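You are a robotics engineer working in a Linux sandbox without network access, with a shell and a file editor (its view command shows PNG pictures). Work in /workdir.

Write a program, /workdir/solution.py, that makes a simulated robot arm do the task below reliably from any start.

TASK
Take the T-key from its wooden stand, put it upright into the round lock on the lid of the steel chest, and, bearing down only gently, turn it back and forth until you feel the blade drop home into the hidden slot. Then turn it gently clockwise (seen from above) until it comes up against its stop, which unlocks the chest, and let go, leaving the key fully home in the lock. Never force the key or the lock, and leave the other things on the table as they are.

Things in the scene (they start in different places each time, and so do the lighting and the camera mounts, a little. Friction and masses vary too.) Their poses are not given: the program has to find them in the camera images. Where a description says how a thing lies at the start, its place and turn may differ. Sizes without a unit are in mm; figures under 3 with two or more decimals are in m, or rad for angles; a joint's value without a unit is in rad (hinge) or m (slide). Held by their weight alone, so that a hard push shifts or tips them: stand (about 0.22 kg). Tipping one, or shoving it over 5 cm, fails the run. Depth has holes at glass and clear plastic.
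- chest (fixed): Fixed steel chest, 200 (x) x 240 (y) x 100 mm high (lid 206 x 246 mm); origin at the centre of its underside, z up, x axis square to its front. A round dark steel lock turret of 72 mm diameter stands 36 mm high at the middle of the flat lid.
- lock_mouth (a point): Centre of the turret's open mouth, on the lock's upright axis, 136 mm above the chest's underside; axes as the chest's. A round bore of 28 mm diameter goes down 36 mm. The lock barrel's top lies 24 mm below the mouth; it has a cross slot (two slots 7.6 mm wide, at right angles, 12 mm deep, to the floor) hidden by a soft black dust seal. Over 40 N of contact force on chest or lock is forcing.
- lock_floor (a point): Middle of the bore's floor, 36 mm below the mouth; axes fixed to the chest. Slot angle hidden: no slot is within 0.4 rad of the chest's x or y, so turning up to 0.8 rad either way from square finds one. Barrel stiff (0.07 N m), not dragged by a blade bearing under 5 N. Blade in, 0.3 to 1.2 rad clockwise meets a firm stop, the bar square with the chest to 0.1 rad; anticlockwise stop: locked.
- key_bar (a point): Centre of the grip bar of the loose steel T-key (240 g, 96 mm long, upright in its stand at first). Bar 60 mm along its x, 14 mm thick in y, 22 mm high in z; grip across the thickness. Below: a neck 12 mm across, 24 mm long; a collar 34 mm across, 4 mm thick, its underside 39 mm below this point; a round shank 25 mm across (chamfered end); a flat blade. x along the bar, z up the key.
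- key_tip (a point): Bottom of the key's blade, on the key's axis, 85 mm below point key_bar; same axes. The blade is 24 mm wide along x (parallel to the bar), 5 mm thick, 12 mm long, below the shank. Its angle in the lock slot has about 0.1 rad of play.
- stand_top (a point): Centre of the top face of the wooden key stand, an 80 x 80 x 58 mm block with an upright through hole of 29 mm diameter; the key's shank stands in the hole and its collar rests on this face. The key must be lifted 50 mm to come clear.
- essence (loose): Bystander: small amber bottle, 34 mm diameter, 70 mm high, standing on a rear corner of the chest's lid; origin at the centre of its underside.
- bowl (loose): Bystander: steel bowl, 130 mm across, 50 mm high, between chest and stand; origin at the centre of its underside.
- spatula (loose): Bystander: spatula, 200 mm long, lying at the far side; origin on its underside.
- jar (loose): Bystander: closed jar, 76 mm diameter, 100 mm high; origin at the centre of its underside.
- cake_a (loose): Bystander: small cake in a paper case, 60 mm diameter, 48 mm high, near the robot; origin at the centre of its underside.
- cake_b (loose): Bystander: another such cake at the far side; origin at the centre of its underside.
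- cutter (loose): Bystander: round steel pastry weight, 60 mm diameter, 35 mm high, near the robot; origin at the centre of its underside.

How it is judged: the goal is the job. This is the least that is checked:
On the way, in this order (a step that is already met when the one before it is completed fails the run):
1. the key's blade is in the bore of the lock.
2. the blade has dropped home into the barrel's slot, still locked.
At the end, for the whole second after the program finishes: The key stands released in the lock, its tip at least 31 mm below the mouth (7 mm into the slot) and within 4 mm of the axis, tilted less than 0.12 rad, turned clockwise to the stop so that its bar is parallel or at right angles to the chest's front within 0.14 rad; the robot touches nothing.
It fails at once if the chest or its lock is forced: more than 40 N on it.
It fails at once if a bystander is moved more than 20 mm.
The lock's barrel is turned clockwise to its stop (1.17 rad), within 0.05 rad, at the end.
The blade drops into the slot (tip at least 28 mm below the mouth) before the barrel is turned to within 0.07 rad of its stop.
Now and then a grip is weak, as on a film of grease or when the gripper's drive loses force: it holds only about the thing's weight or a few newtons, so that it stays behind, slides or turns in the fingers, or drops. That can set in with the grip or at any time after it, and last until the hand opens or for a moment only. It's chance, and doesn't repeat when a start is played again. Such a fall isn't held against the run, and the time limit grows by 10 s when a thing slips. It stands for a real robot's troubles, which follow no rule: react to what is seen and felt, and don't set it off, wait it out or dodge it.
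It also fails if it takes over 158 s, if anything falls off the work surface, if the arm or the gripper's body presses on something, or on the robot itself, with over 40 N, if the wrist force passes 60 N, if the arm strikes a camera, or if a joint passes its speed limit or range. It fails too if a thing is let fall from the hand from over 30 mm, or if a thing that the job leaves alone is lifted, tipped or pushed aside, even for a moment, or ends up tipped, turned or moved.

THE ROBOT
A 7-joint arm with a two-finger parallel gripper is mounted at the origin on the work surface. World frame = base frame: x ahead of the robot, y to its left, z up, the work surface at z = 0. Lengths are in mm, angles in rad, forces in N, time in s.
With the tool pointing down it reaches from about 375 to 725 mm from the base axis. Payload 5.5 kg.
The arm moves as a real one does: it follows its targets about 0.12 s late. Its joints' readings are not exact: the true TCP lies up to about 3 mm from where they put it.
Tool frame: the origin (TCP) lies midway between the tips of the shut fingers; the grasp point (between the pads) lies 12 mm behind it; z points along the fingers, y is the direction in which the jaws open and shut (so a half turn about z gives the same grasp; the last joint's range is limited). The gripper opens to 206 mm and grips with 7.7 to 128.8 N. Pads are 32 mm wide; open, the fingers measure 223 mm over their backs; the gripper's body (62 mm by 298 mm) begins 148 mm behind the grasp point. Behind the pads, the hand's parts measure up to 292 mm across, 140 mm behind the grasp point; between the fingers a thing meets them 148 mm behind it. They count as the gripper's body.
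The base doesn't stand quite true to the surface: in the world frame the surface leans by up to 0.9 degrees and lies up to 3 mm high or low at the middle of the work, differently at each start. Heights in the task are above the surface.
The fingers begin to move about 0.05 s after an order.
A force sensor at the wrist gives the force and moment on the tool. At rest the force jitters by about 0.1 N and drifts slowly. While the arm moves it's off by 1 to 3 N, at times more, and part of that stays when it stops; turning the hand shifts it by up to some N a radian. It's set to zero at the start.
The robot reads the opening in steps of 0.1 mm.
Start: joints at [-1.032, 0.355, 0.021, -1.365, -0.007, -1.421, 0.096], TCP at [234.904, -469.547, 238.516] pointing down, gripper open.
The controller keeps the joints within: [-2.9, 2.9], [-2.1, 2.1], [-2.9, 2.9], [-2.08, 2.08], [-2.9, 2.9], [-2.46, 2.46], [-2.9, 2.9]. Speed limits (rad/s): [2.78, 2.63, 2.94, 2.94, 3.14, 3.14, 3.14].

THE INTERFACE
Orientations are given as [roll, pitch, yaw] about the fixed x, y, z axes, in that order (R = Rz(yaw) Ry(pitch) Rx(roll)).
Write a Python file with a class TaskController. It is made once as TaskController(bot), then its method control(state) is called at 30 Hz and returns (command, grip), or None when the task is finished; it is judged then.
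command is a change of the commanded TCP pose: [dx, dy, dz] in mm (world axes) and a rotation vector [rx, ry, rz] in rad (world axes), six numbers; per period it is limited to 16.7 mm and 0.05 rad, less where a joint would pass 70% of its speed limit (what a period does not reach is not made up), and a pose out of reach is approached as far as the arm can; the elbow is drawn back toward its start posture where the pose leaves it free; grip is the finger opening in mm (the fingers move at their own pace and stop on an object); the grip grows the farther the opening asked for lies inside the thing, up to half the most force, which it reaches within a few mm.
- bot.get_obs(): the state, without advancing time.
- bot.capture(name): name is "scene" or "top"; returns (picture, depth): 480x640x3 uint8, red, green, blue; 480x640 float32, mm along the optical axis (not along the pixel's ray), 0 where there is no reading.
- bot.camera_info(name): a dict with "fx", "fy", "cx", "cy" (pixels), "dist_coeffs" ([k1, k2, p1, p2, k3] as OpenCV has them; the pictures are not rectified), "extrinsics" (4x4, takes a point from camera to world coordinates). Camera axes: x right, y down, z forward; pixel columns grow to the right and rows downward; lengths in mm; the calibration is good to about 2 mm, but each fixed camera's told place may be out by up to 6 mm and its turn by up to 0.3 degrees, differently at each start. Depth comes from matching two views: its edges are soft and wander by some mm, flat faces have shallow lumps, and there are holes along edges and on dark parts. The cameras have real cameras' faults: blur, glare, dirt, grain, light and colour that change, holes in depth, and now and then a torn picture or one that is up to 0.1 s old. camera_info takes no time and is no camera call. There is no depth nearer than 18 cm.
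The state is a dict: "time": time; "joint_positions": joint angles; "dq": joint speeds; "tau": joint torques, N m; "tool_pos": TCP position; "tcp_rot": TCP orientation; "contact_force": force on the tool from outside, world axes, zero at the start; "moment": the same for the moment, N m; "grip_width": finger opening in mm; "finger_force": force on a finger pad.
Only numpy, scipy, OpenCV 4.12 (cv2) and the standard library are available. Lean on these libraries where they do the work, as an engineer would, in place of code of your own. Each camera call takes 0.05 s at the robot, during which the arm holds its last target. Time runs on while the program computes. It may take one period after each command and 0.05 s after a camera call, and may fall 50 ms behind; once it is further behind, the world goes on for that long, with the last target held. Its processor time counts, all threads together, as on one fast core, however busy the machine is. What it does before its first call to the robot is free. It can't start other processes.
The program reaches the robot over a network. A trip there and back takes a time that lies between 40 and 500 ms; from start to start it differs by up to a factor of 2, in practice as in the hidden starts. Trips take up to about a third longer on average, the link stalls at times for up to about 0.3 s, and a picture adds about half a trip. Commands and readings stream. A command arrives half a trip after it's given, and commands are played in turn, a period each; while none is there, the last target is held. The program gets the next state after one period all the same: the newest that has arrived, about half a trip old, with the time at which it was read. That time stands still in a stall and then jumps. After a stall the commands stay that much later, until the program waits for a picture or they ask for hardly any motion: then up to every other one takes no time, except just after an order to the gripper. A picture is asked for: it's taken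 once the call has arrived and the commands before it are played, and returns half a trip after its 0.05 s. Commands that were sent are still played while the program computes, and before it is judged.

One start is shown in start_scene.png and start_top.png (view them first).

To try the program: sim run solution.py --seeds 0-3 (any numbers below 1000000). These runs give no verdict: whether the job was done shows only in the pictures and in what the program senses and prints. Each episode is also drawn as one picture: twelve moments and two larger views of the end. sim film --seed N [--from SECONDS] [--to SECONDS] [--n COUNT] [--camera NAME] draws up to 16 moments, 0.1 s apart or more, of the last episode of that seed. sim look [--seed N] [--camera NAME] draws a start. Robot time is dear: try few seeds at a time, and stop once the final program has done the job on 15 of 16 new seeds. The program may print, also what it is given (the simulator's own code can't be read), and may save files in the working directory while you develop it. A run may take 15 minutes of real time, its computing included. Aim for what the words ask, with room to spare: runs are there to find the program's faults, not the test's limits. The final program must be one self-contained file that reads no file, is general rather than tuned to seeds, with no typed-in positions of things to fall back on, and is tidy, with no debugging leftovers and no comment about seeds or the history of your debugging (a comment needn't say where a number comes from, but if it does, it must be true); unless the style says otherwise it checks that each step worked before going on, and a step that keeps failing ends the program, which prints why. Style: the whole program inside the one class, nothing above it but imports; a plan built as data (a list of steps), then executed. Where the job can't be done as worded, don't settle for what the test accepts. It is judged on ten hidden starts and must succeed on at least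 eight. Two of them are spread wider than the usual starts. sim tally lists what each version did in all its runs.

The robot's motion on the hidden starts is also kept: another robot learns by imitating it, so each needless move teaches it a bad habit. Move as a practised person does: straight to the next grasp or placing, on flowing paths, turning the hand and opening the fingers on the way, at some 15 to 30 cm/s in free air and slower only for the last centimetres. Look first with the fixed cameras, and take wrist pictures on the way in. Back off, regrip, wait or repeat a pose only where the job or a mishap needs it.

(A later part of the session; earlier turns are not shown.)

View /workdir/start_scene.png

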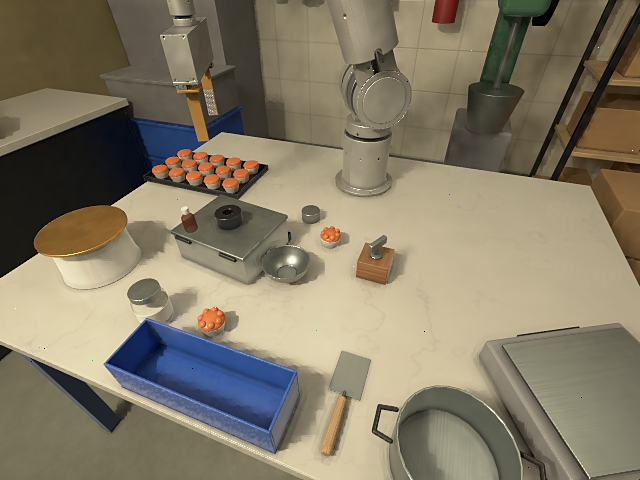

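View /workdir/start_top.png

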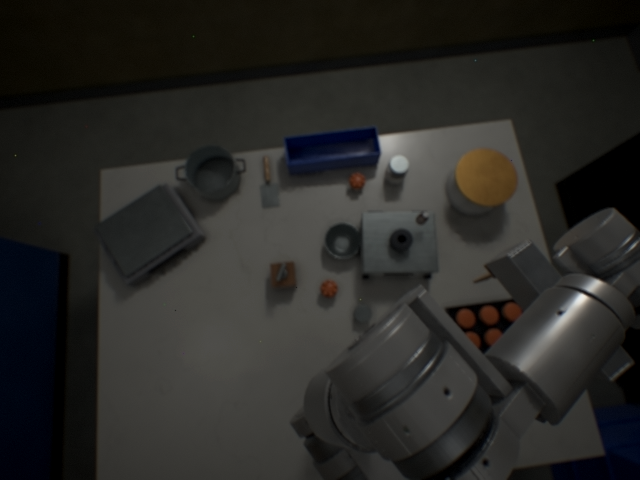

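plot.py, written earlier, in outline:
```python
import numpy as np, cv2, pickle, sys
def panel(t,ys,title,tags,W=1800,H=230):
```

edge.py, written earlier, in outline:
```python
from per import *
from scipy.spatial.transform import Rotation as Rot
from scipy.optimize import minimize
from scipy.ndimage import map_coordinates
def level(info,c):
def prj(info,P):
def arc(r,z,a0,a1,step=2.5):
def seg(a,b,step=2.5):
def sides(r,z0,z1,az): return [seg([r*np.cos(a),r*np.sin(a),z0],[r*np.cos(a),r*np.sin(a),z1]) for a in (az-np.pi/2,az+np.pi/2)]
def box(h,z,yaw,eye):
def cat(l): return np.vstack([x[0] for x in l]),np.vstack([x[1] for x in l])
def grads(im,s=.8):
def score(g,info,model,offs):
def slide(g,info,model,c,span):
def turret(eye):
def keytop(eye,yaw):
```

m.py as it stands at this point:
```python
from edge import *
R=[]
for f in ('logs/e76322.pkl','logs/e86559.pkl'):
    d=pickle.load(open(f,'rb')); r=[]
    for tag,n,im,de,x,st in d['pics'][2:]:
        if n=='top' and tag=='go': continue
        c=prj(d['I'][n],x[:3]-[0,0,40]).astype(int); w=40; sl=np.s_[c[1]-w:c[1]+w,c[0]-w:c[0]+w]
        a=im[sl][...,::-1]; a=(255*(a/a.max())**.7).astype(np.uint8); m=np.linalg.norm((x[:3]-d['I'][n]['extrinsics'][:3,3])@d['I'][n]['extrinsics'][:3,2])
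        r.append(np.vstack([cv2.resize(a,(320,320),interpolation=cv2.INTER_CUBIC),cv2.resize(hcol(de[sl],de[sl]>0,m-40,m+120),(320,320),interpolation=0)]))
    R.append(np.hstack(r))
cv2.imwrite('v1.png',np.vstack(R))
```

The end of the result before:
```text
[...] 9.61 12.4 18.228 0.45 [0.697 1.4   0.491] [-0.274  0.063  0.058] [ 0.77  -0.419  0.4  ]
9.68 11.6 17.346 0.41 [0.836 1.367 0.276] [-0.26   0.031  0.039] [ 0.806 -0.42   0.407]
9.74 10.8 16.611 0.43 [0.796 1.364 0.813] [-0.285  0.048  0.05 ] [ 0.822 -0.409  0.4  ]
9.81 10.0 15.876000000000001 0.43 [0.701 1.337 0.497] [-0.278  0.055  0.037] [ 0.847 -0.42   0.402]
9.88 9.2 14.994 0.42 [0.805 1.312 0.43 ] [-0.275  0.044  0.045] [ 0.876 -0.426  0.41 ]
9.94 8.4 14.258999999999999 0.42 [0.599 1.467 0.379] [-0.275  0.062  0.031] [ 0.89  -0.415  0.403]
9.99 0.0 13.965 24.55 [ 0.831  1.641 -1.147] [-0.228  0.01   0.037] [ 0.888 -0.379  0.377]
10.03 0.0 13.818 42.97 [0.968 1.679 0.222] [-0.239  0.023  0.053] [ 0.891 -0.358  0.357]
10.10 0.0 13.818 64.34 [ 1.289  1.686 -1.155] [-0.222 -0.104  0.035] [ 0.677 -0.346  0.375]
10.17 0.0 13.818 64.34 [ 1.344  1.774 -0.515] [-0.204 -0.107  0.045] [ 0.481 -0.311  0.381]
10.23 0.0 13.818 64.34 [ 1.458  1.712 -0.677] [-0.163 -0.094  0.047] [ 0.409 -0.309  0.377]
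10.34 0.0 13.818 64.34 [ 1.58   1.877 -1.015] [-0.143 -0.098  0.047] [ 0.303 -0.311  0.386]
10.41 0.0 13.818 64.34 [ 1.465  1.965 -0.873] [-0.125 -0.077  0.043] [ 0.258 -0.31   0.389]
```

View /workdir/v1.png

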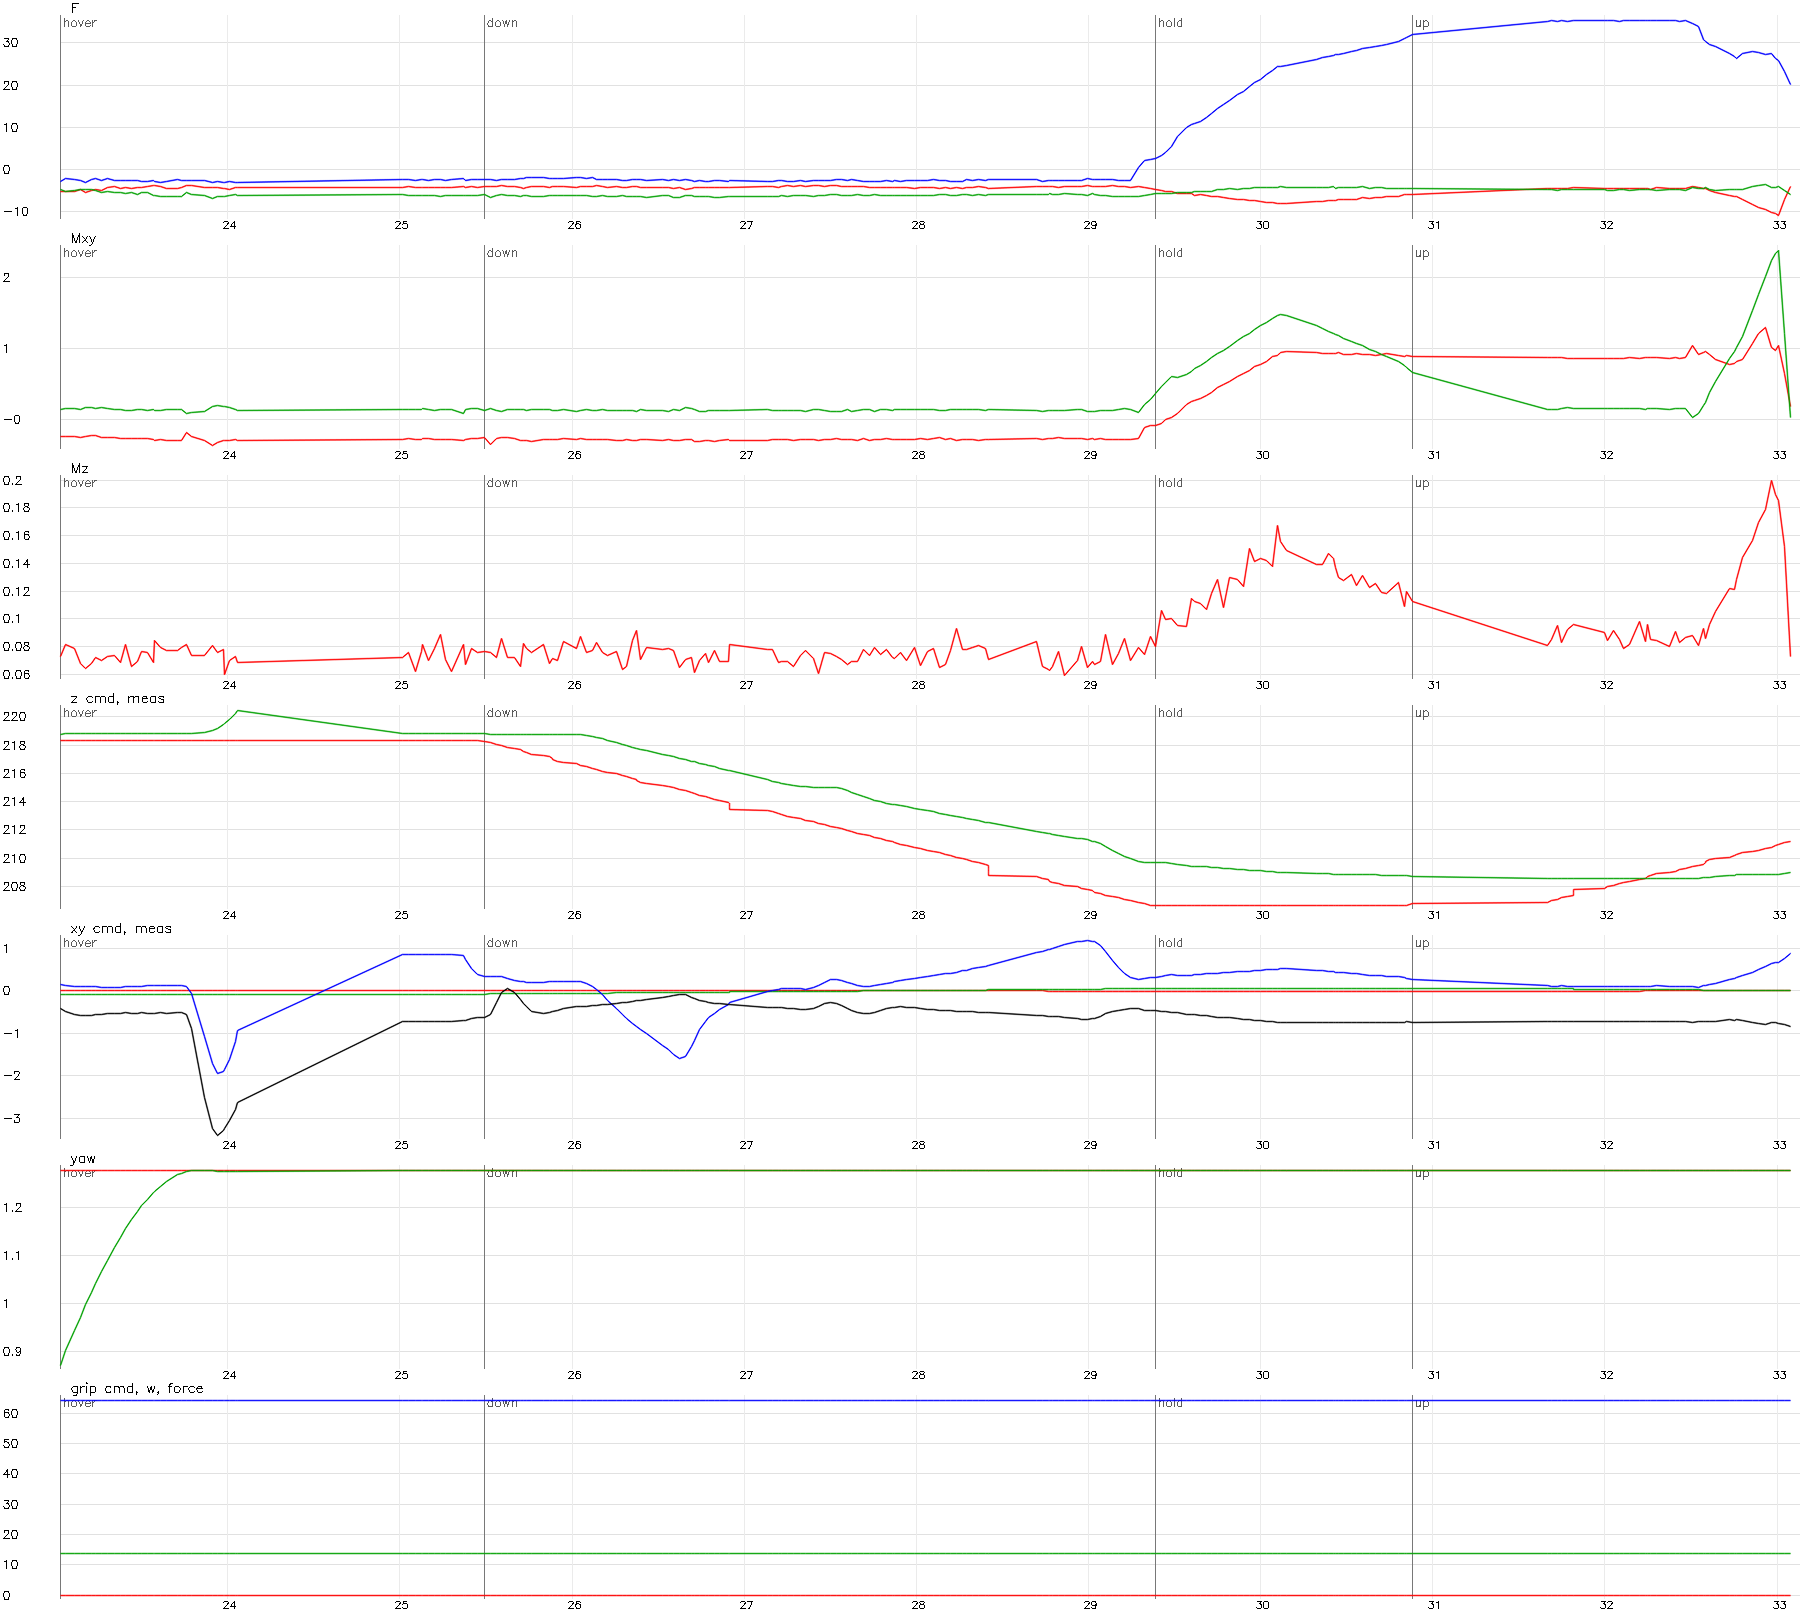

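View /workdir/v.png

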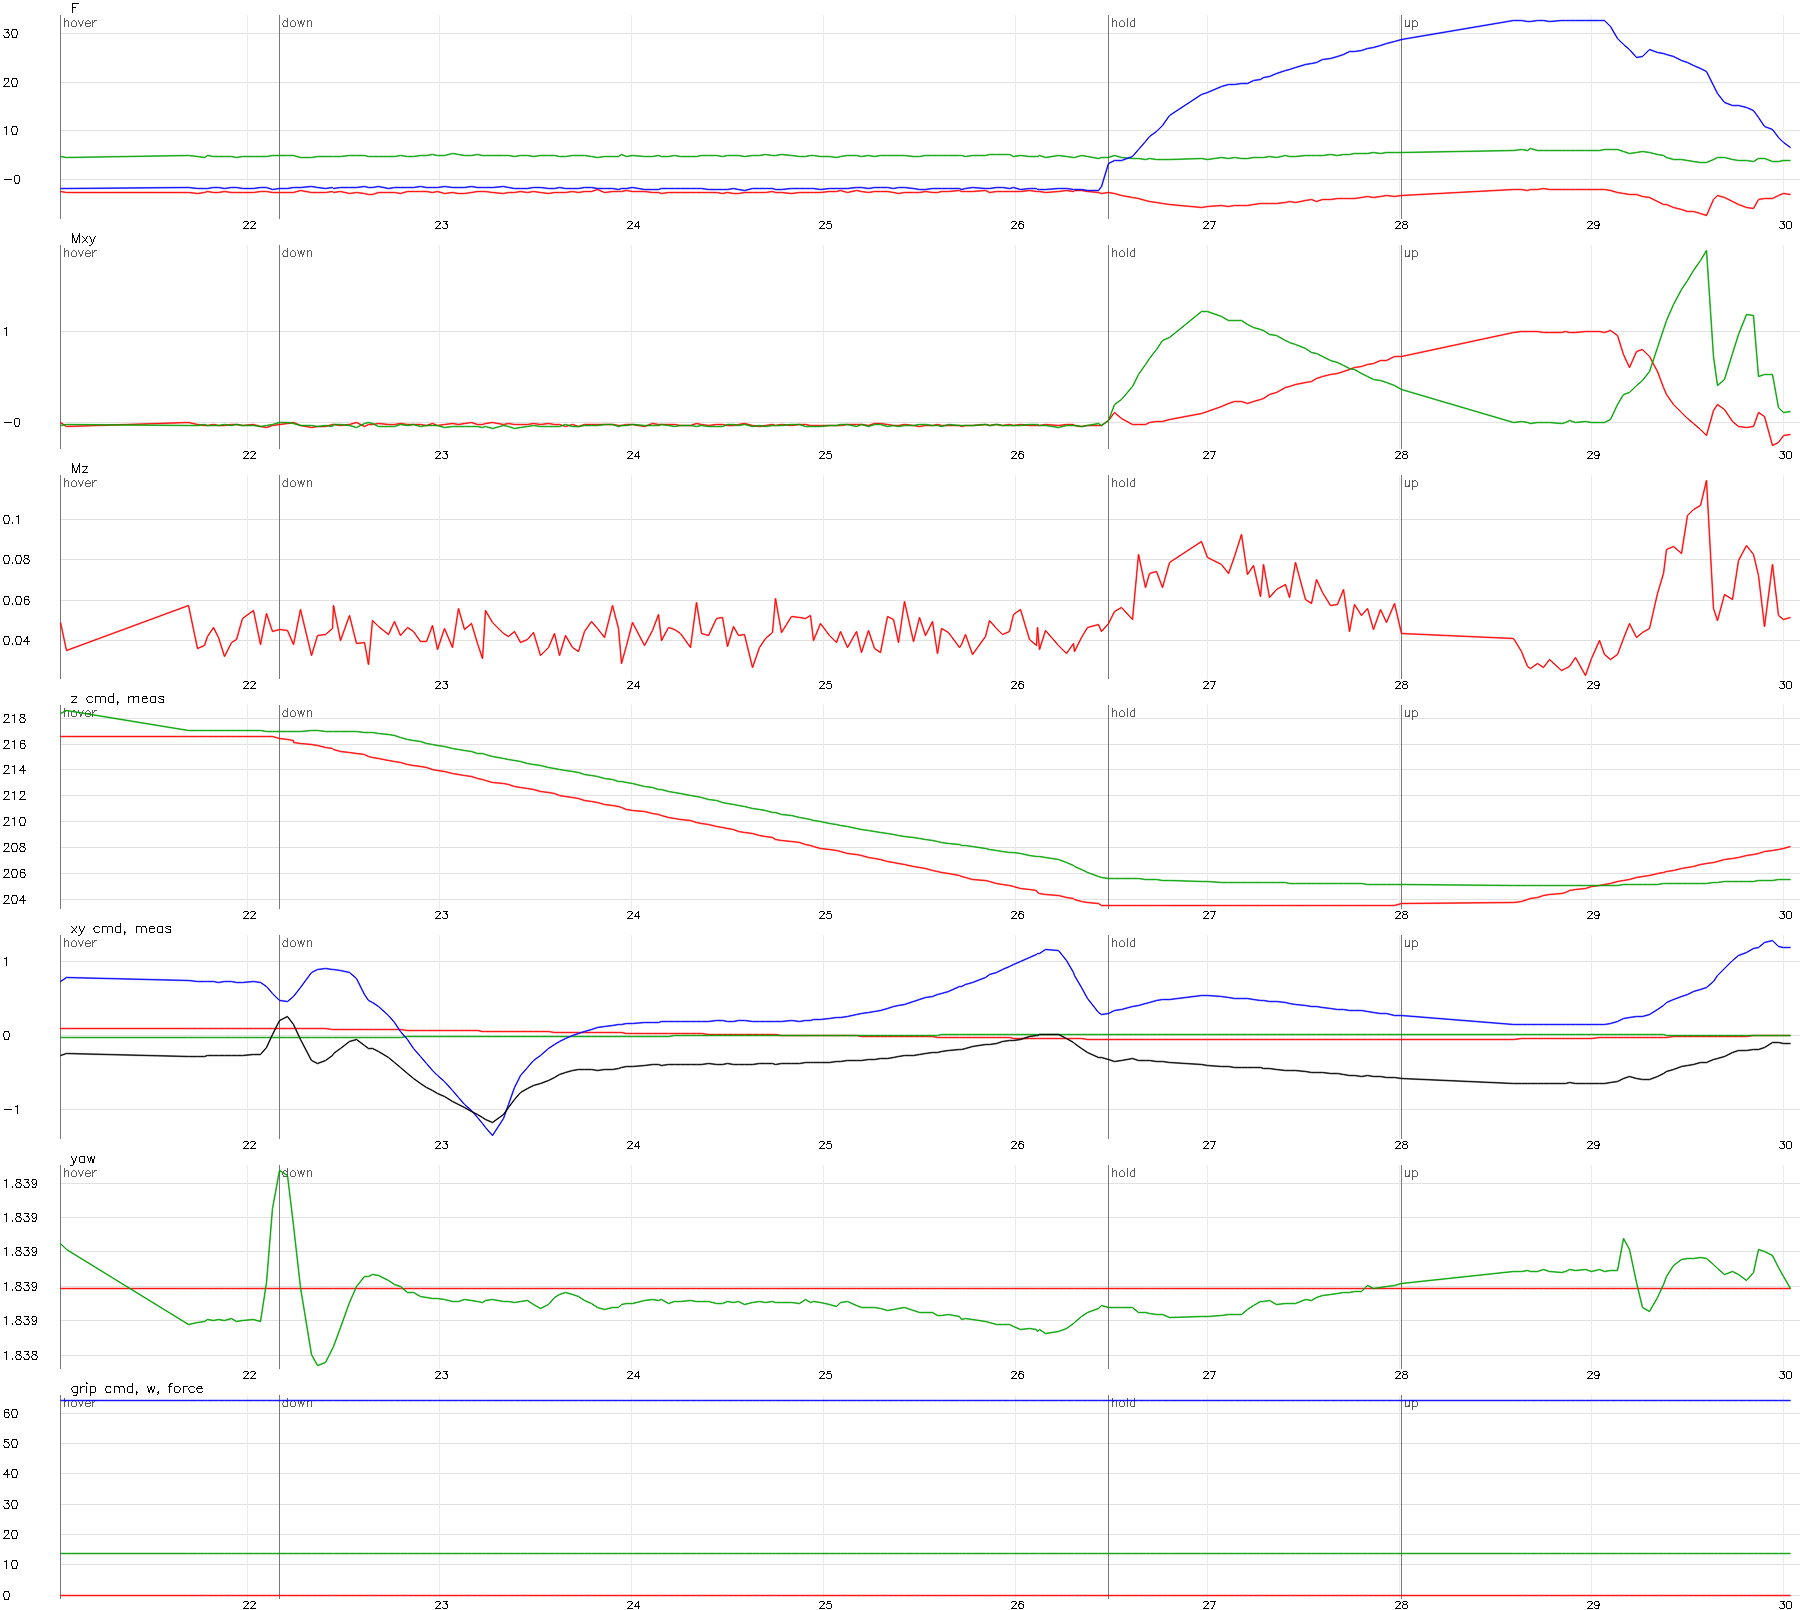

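```bash
cd /workdir; python3 - <<'E'
from plot import *
from scipy.spatial.transform import Rotation as Rot
d,a=load('logs/e76322.pkl'); k=np.where((a['t']>17.5)&(a['t']<34))[0]; a={n:np.array(v)[k] for n,v in a.items()}; t=a['t']; P=lambda y,s:panel(t,y,s,a['tag'],H=170)
z=Rot.from_euler('xyz',a['rot']).apply([0,0,1])
m=t>19
cv2.imwrite('v.png',np.vstack([P((a['q'][:,j]-a['q'][-1,j]).clip(-.03,.03)*1000,'q%d mrad'%(j+1)) for j in range(7)]+[P((a['pos']-a['p']).clip(-4,4),'err'),P(z[:,:2]*1000,'tilt')]))
print(a['q'][-1])
E
```

View /workdir/v.png

```text
[-0.32808931  0.54169788  0.12435485 -1.14665375 -0.05401507 -1.45791728
 -1.49262152]
```

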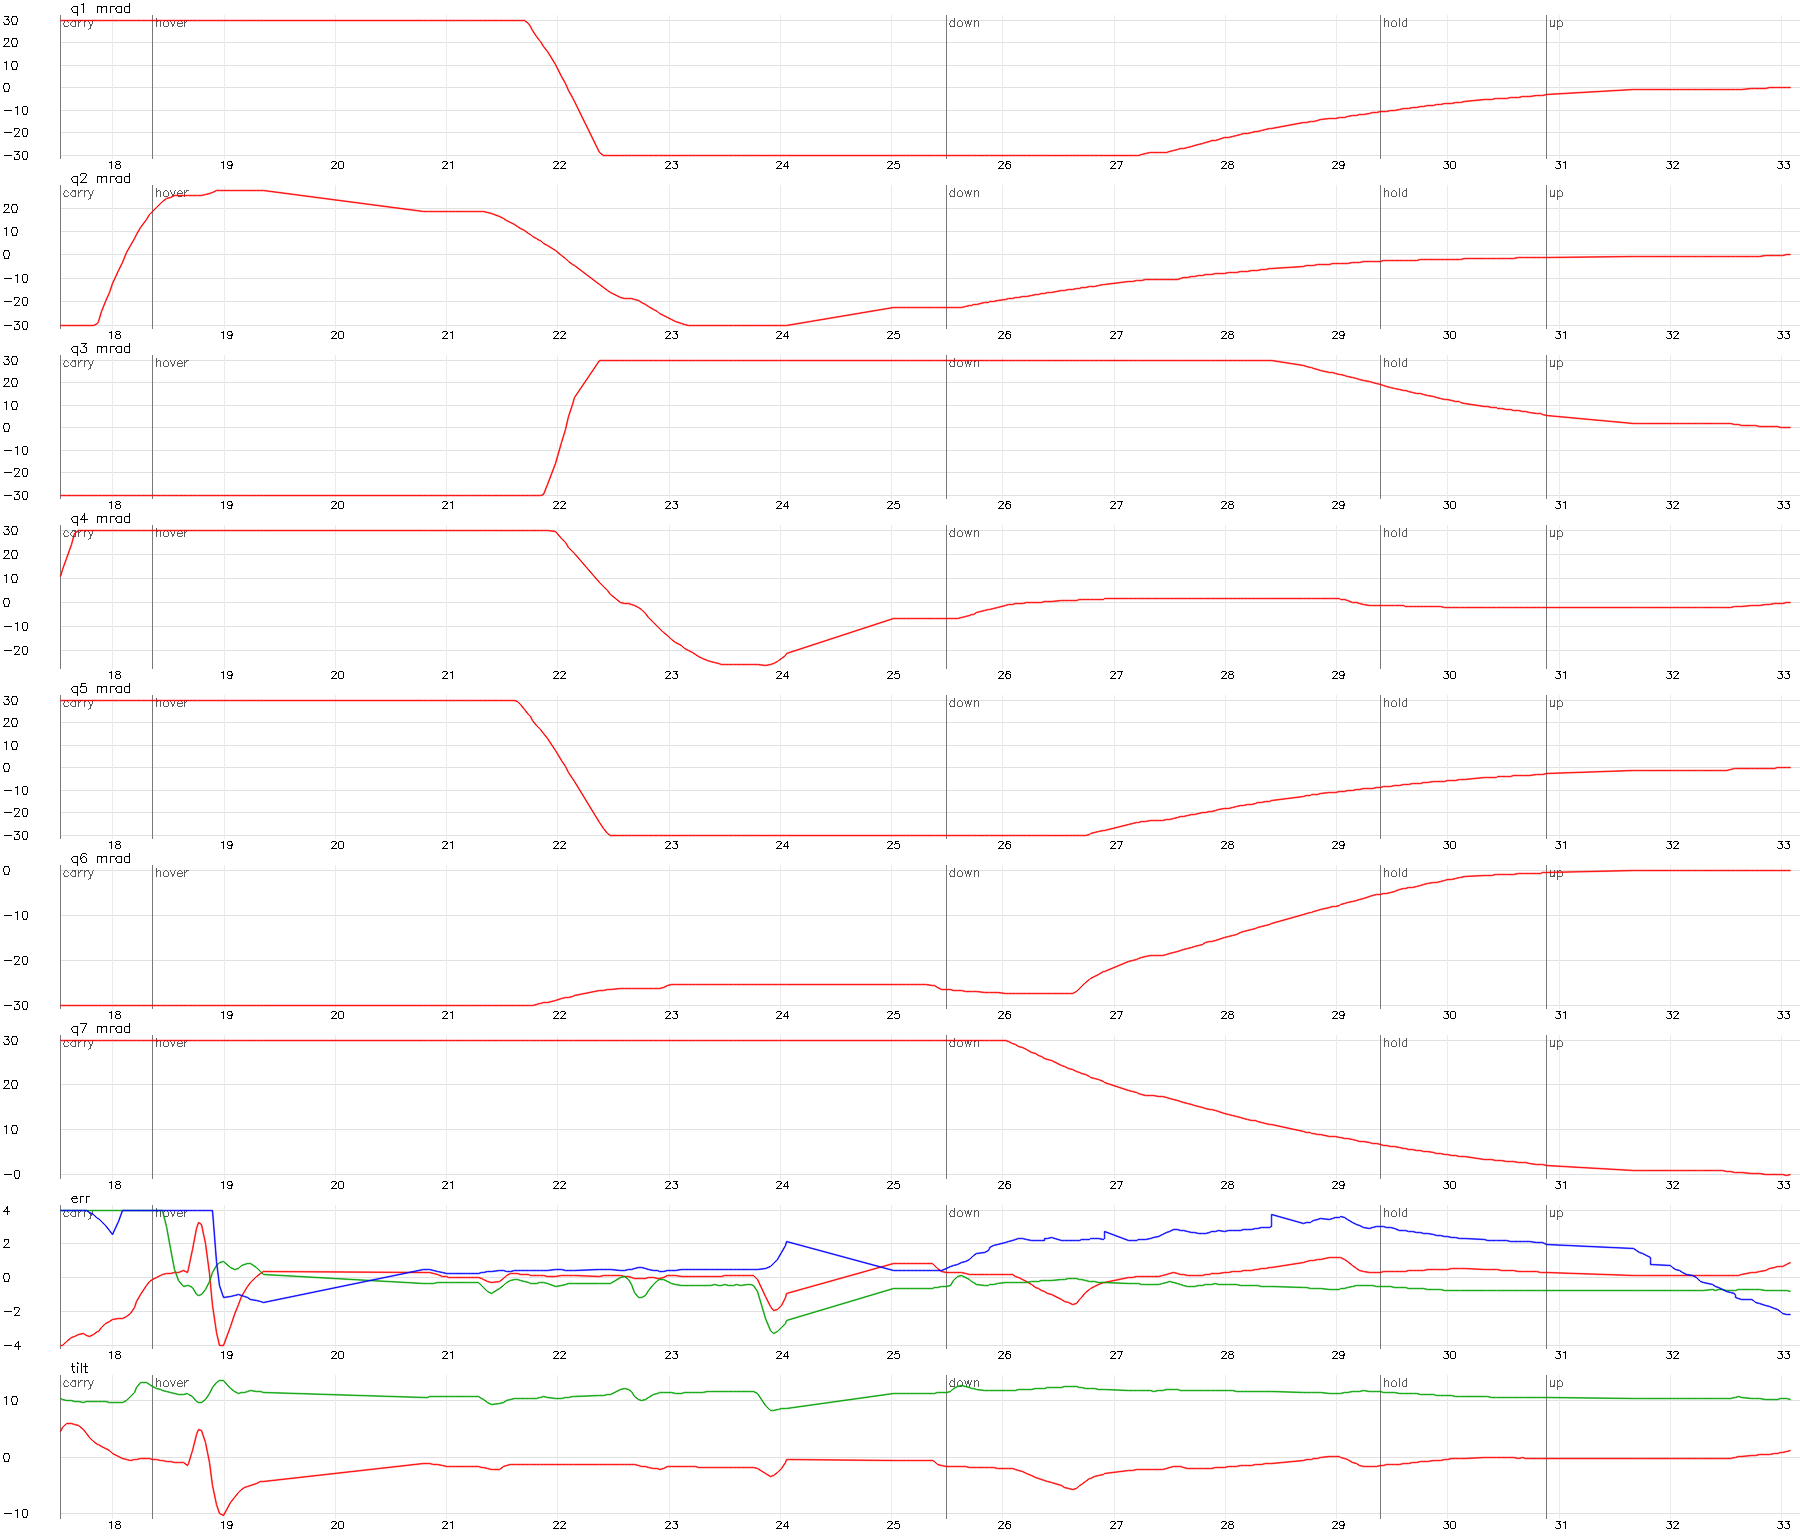

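```bash
cd /workdir; cat > m.py <<'E'
from edge import *
R=[];pl=np.full((700,1800,3),255,np.uint8);j=0
for f in ('logs/e76322.pkl','logs/e86559.pkl'):
    d=pickle.load(open(f,'rb')); I=d['I']['scene']
    for k in (2,5,7):
        tag,n,im,de,x,st=d['pics'][k]
        c=prj(I,x[:3]+[0,0,25]).astype(int); w=25;h=60; sl=np.s_[c[1]-h:c[1]+h,c[0]-w:c[0]+w]
        a=im[sl][...,::-1]; a=(255*(a/a.max())**.7).astype(np.uint8); R.append(cv2.resize(a,None,fx=6,fy=6,interpolation=cv2.INTER_CUBIC))
        P=cloud(I,de)[de>0]; q=(P-x[:3])@Rot.from_euler('z',x[3]).as_matrix(); q=q[(abs(q[:,0])<40)&(abs(q[:,1])<48)&(q[:,2]>-80)&(q[:,2]<140)]
        for p in q: cv2.circle(pl,(int(j*300+150+3*p[1]),int(430-3*p[2])),1,(255,0,0) if abs(p[0])<10 else (200,200,255),-1)
        for y in range(-40,41,10): cv2.line(pl,(j*300+150+3*y,0),(j*300+150+3*y,700),(0,0,0) if y==0 else (220,)*3)
        j+=1
for z in range(-80,140,20): cv2.line(pl,(0,430-3*z),(1800,430-3*z),(0,0,0) if z==0 else (220,)*3)
cv2.imwrite('v.png',np.vstack([np.hstack(R),pl]))
E
python3 m.py
```

View /workdir/v.png

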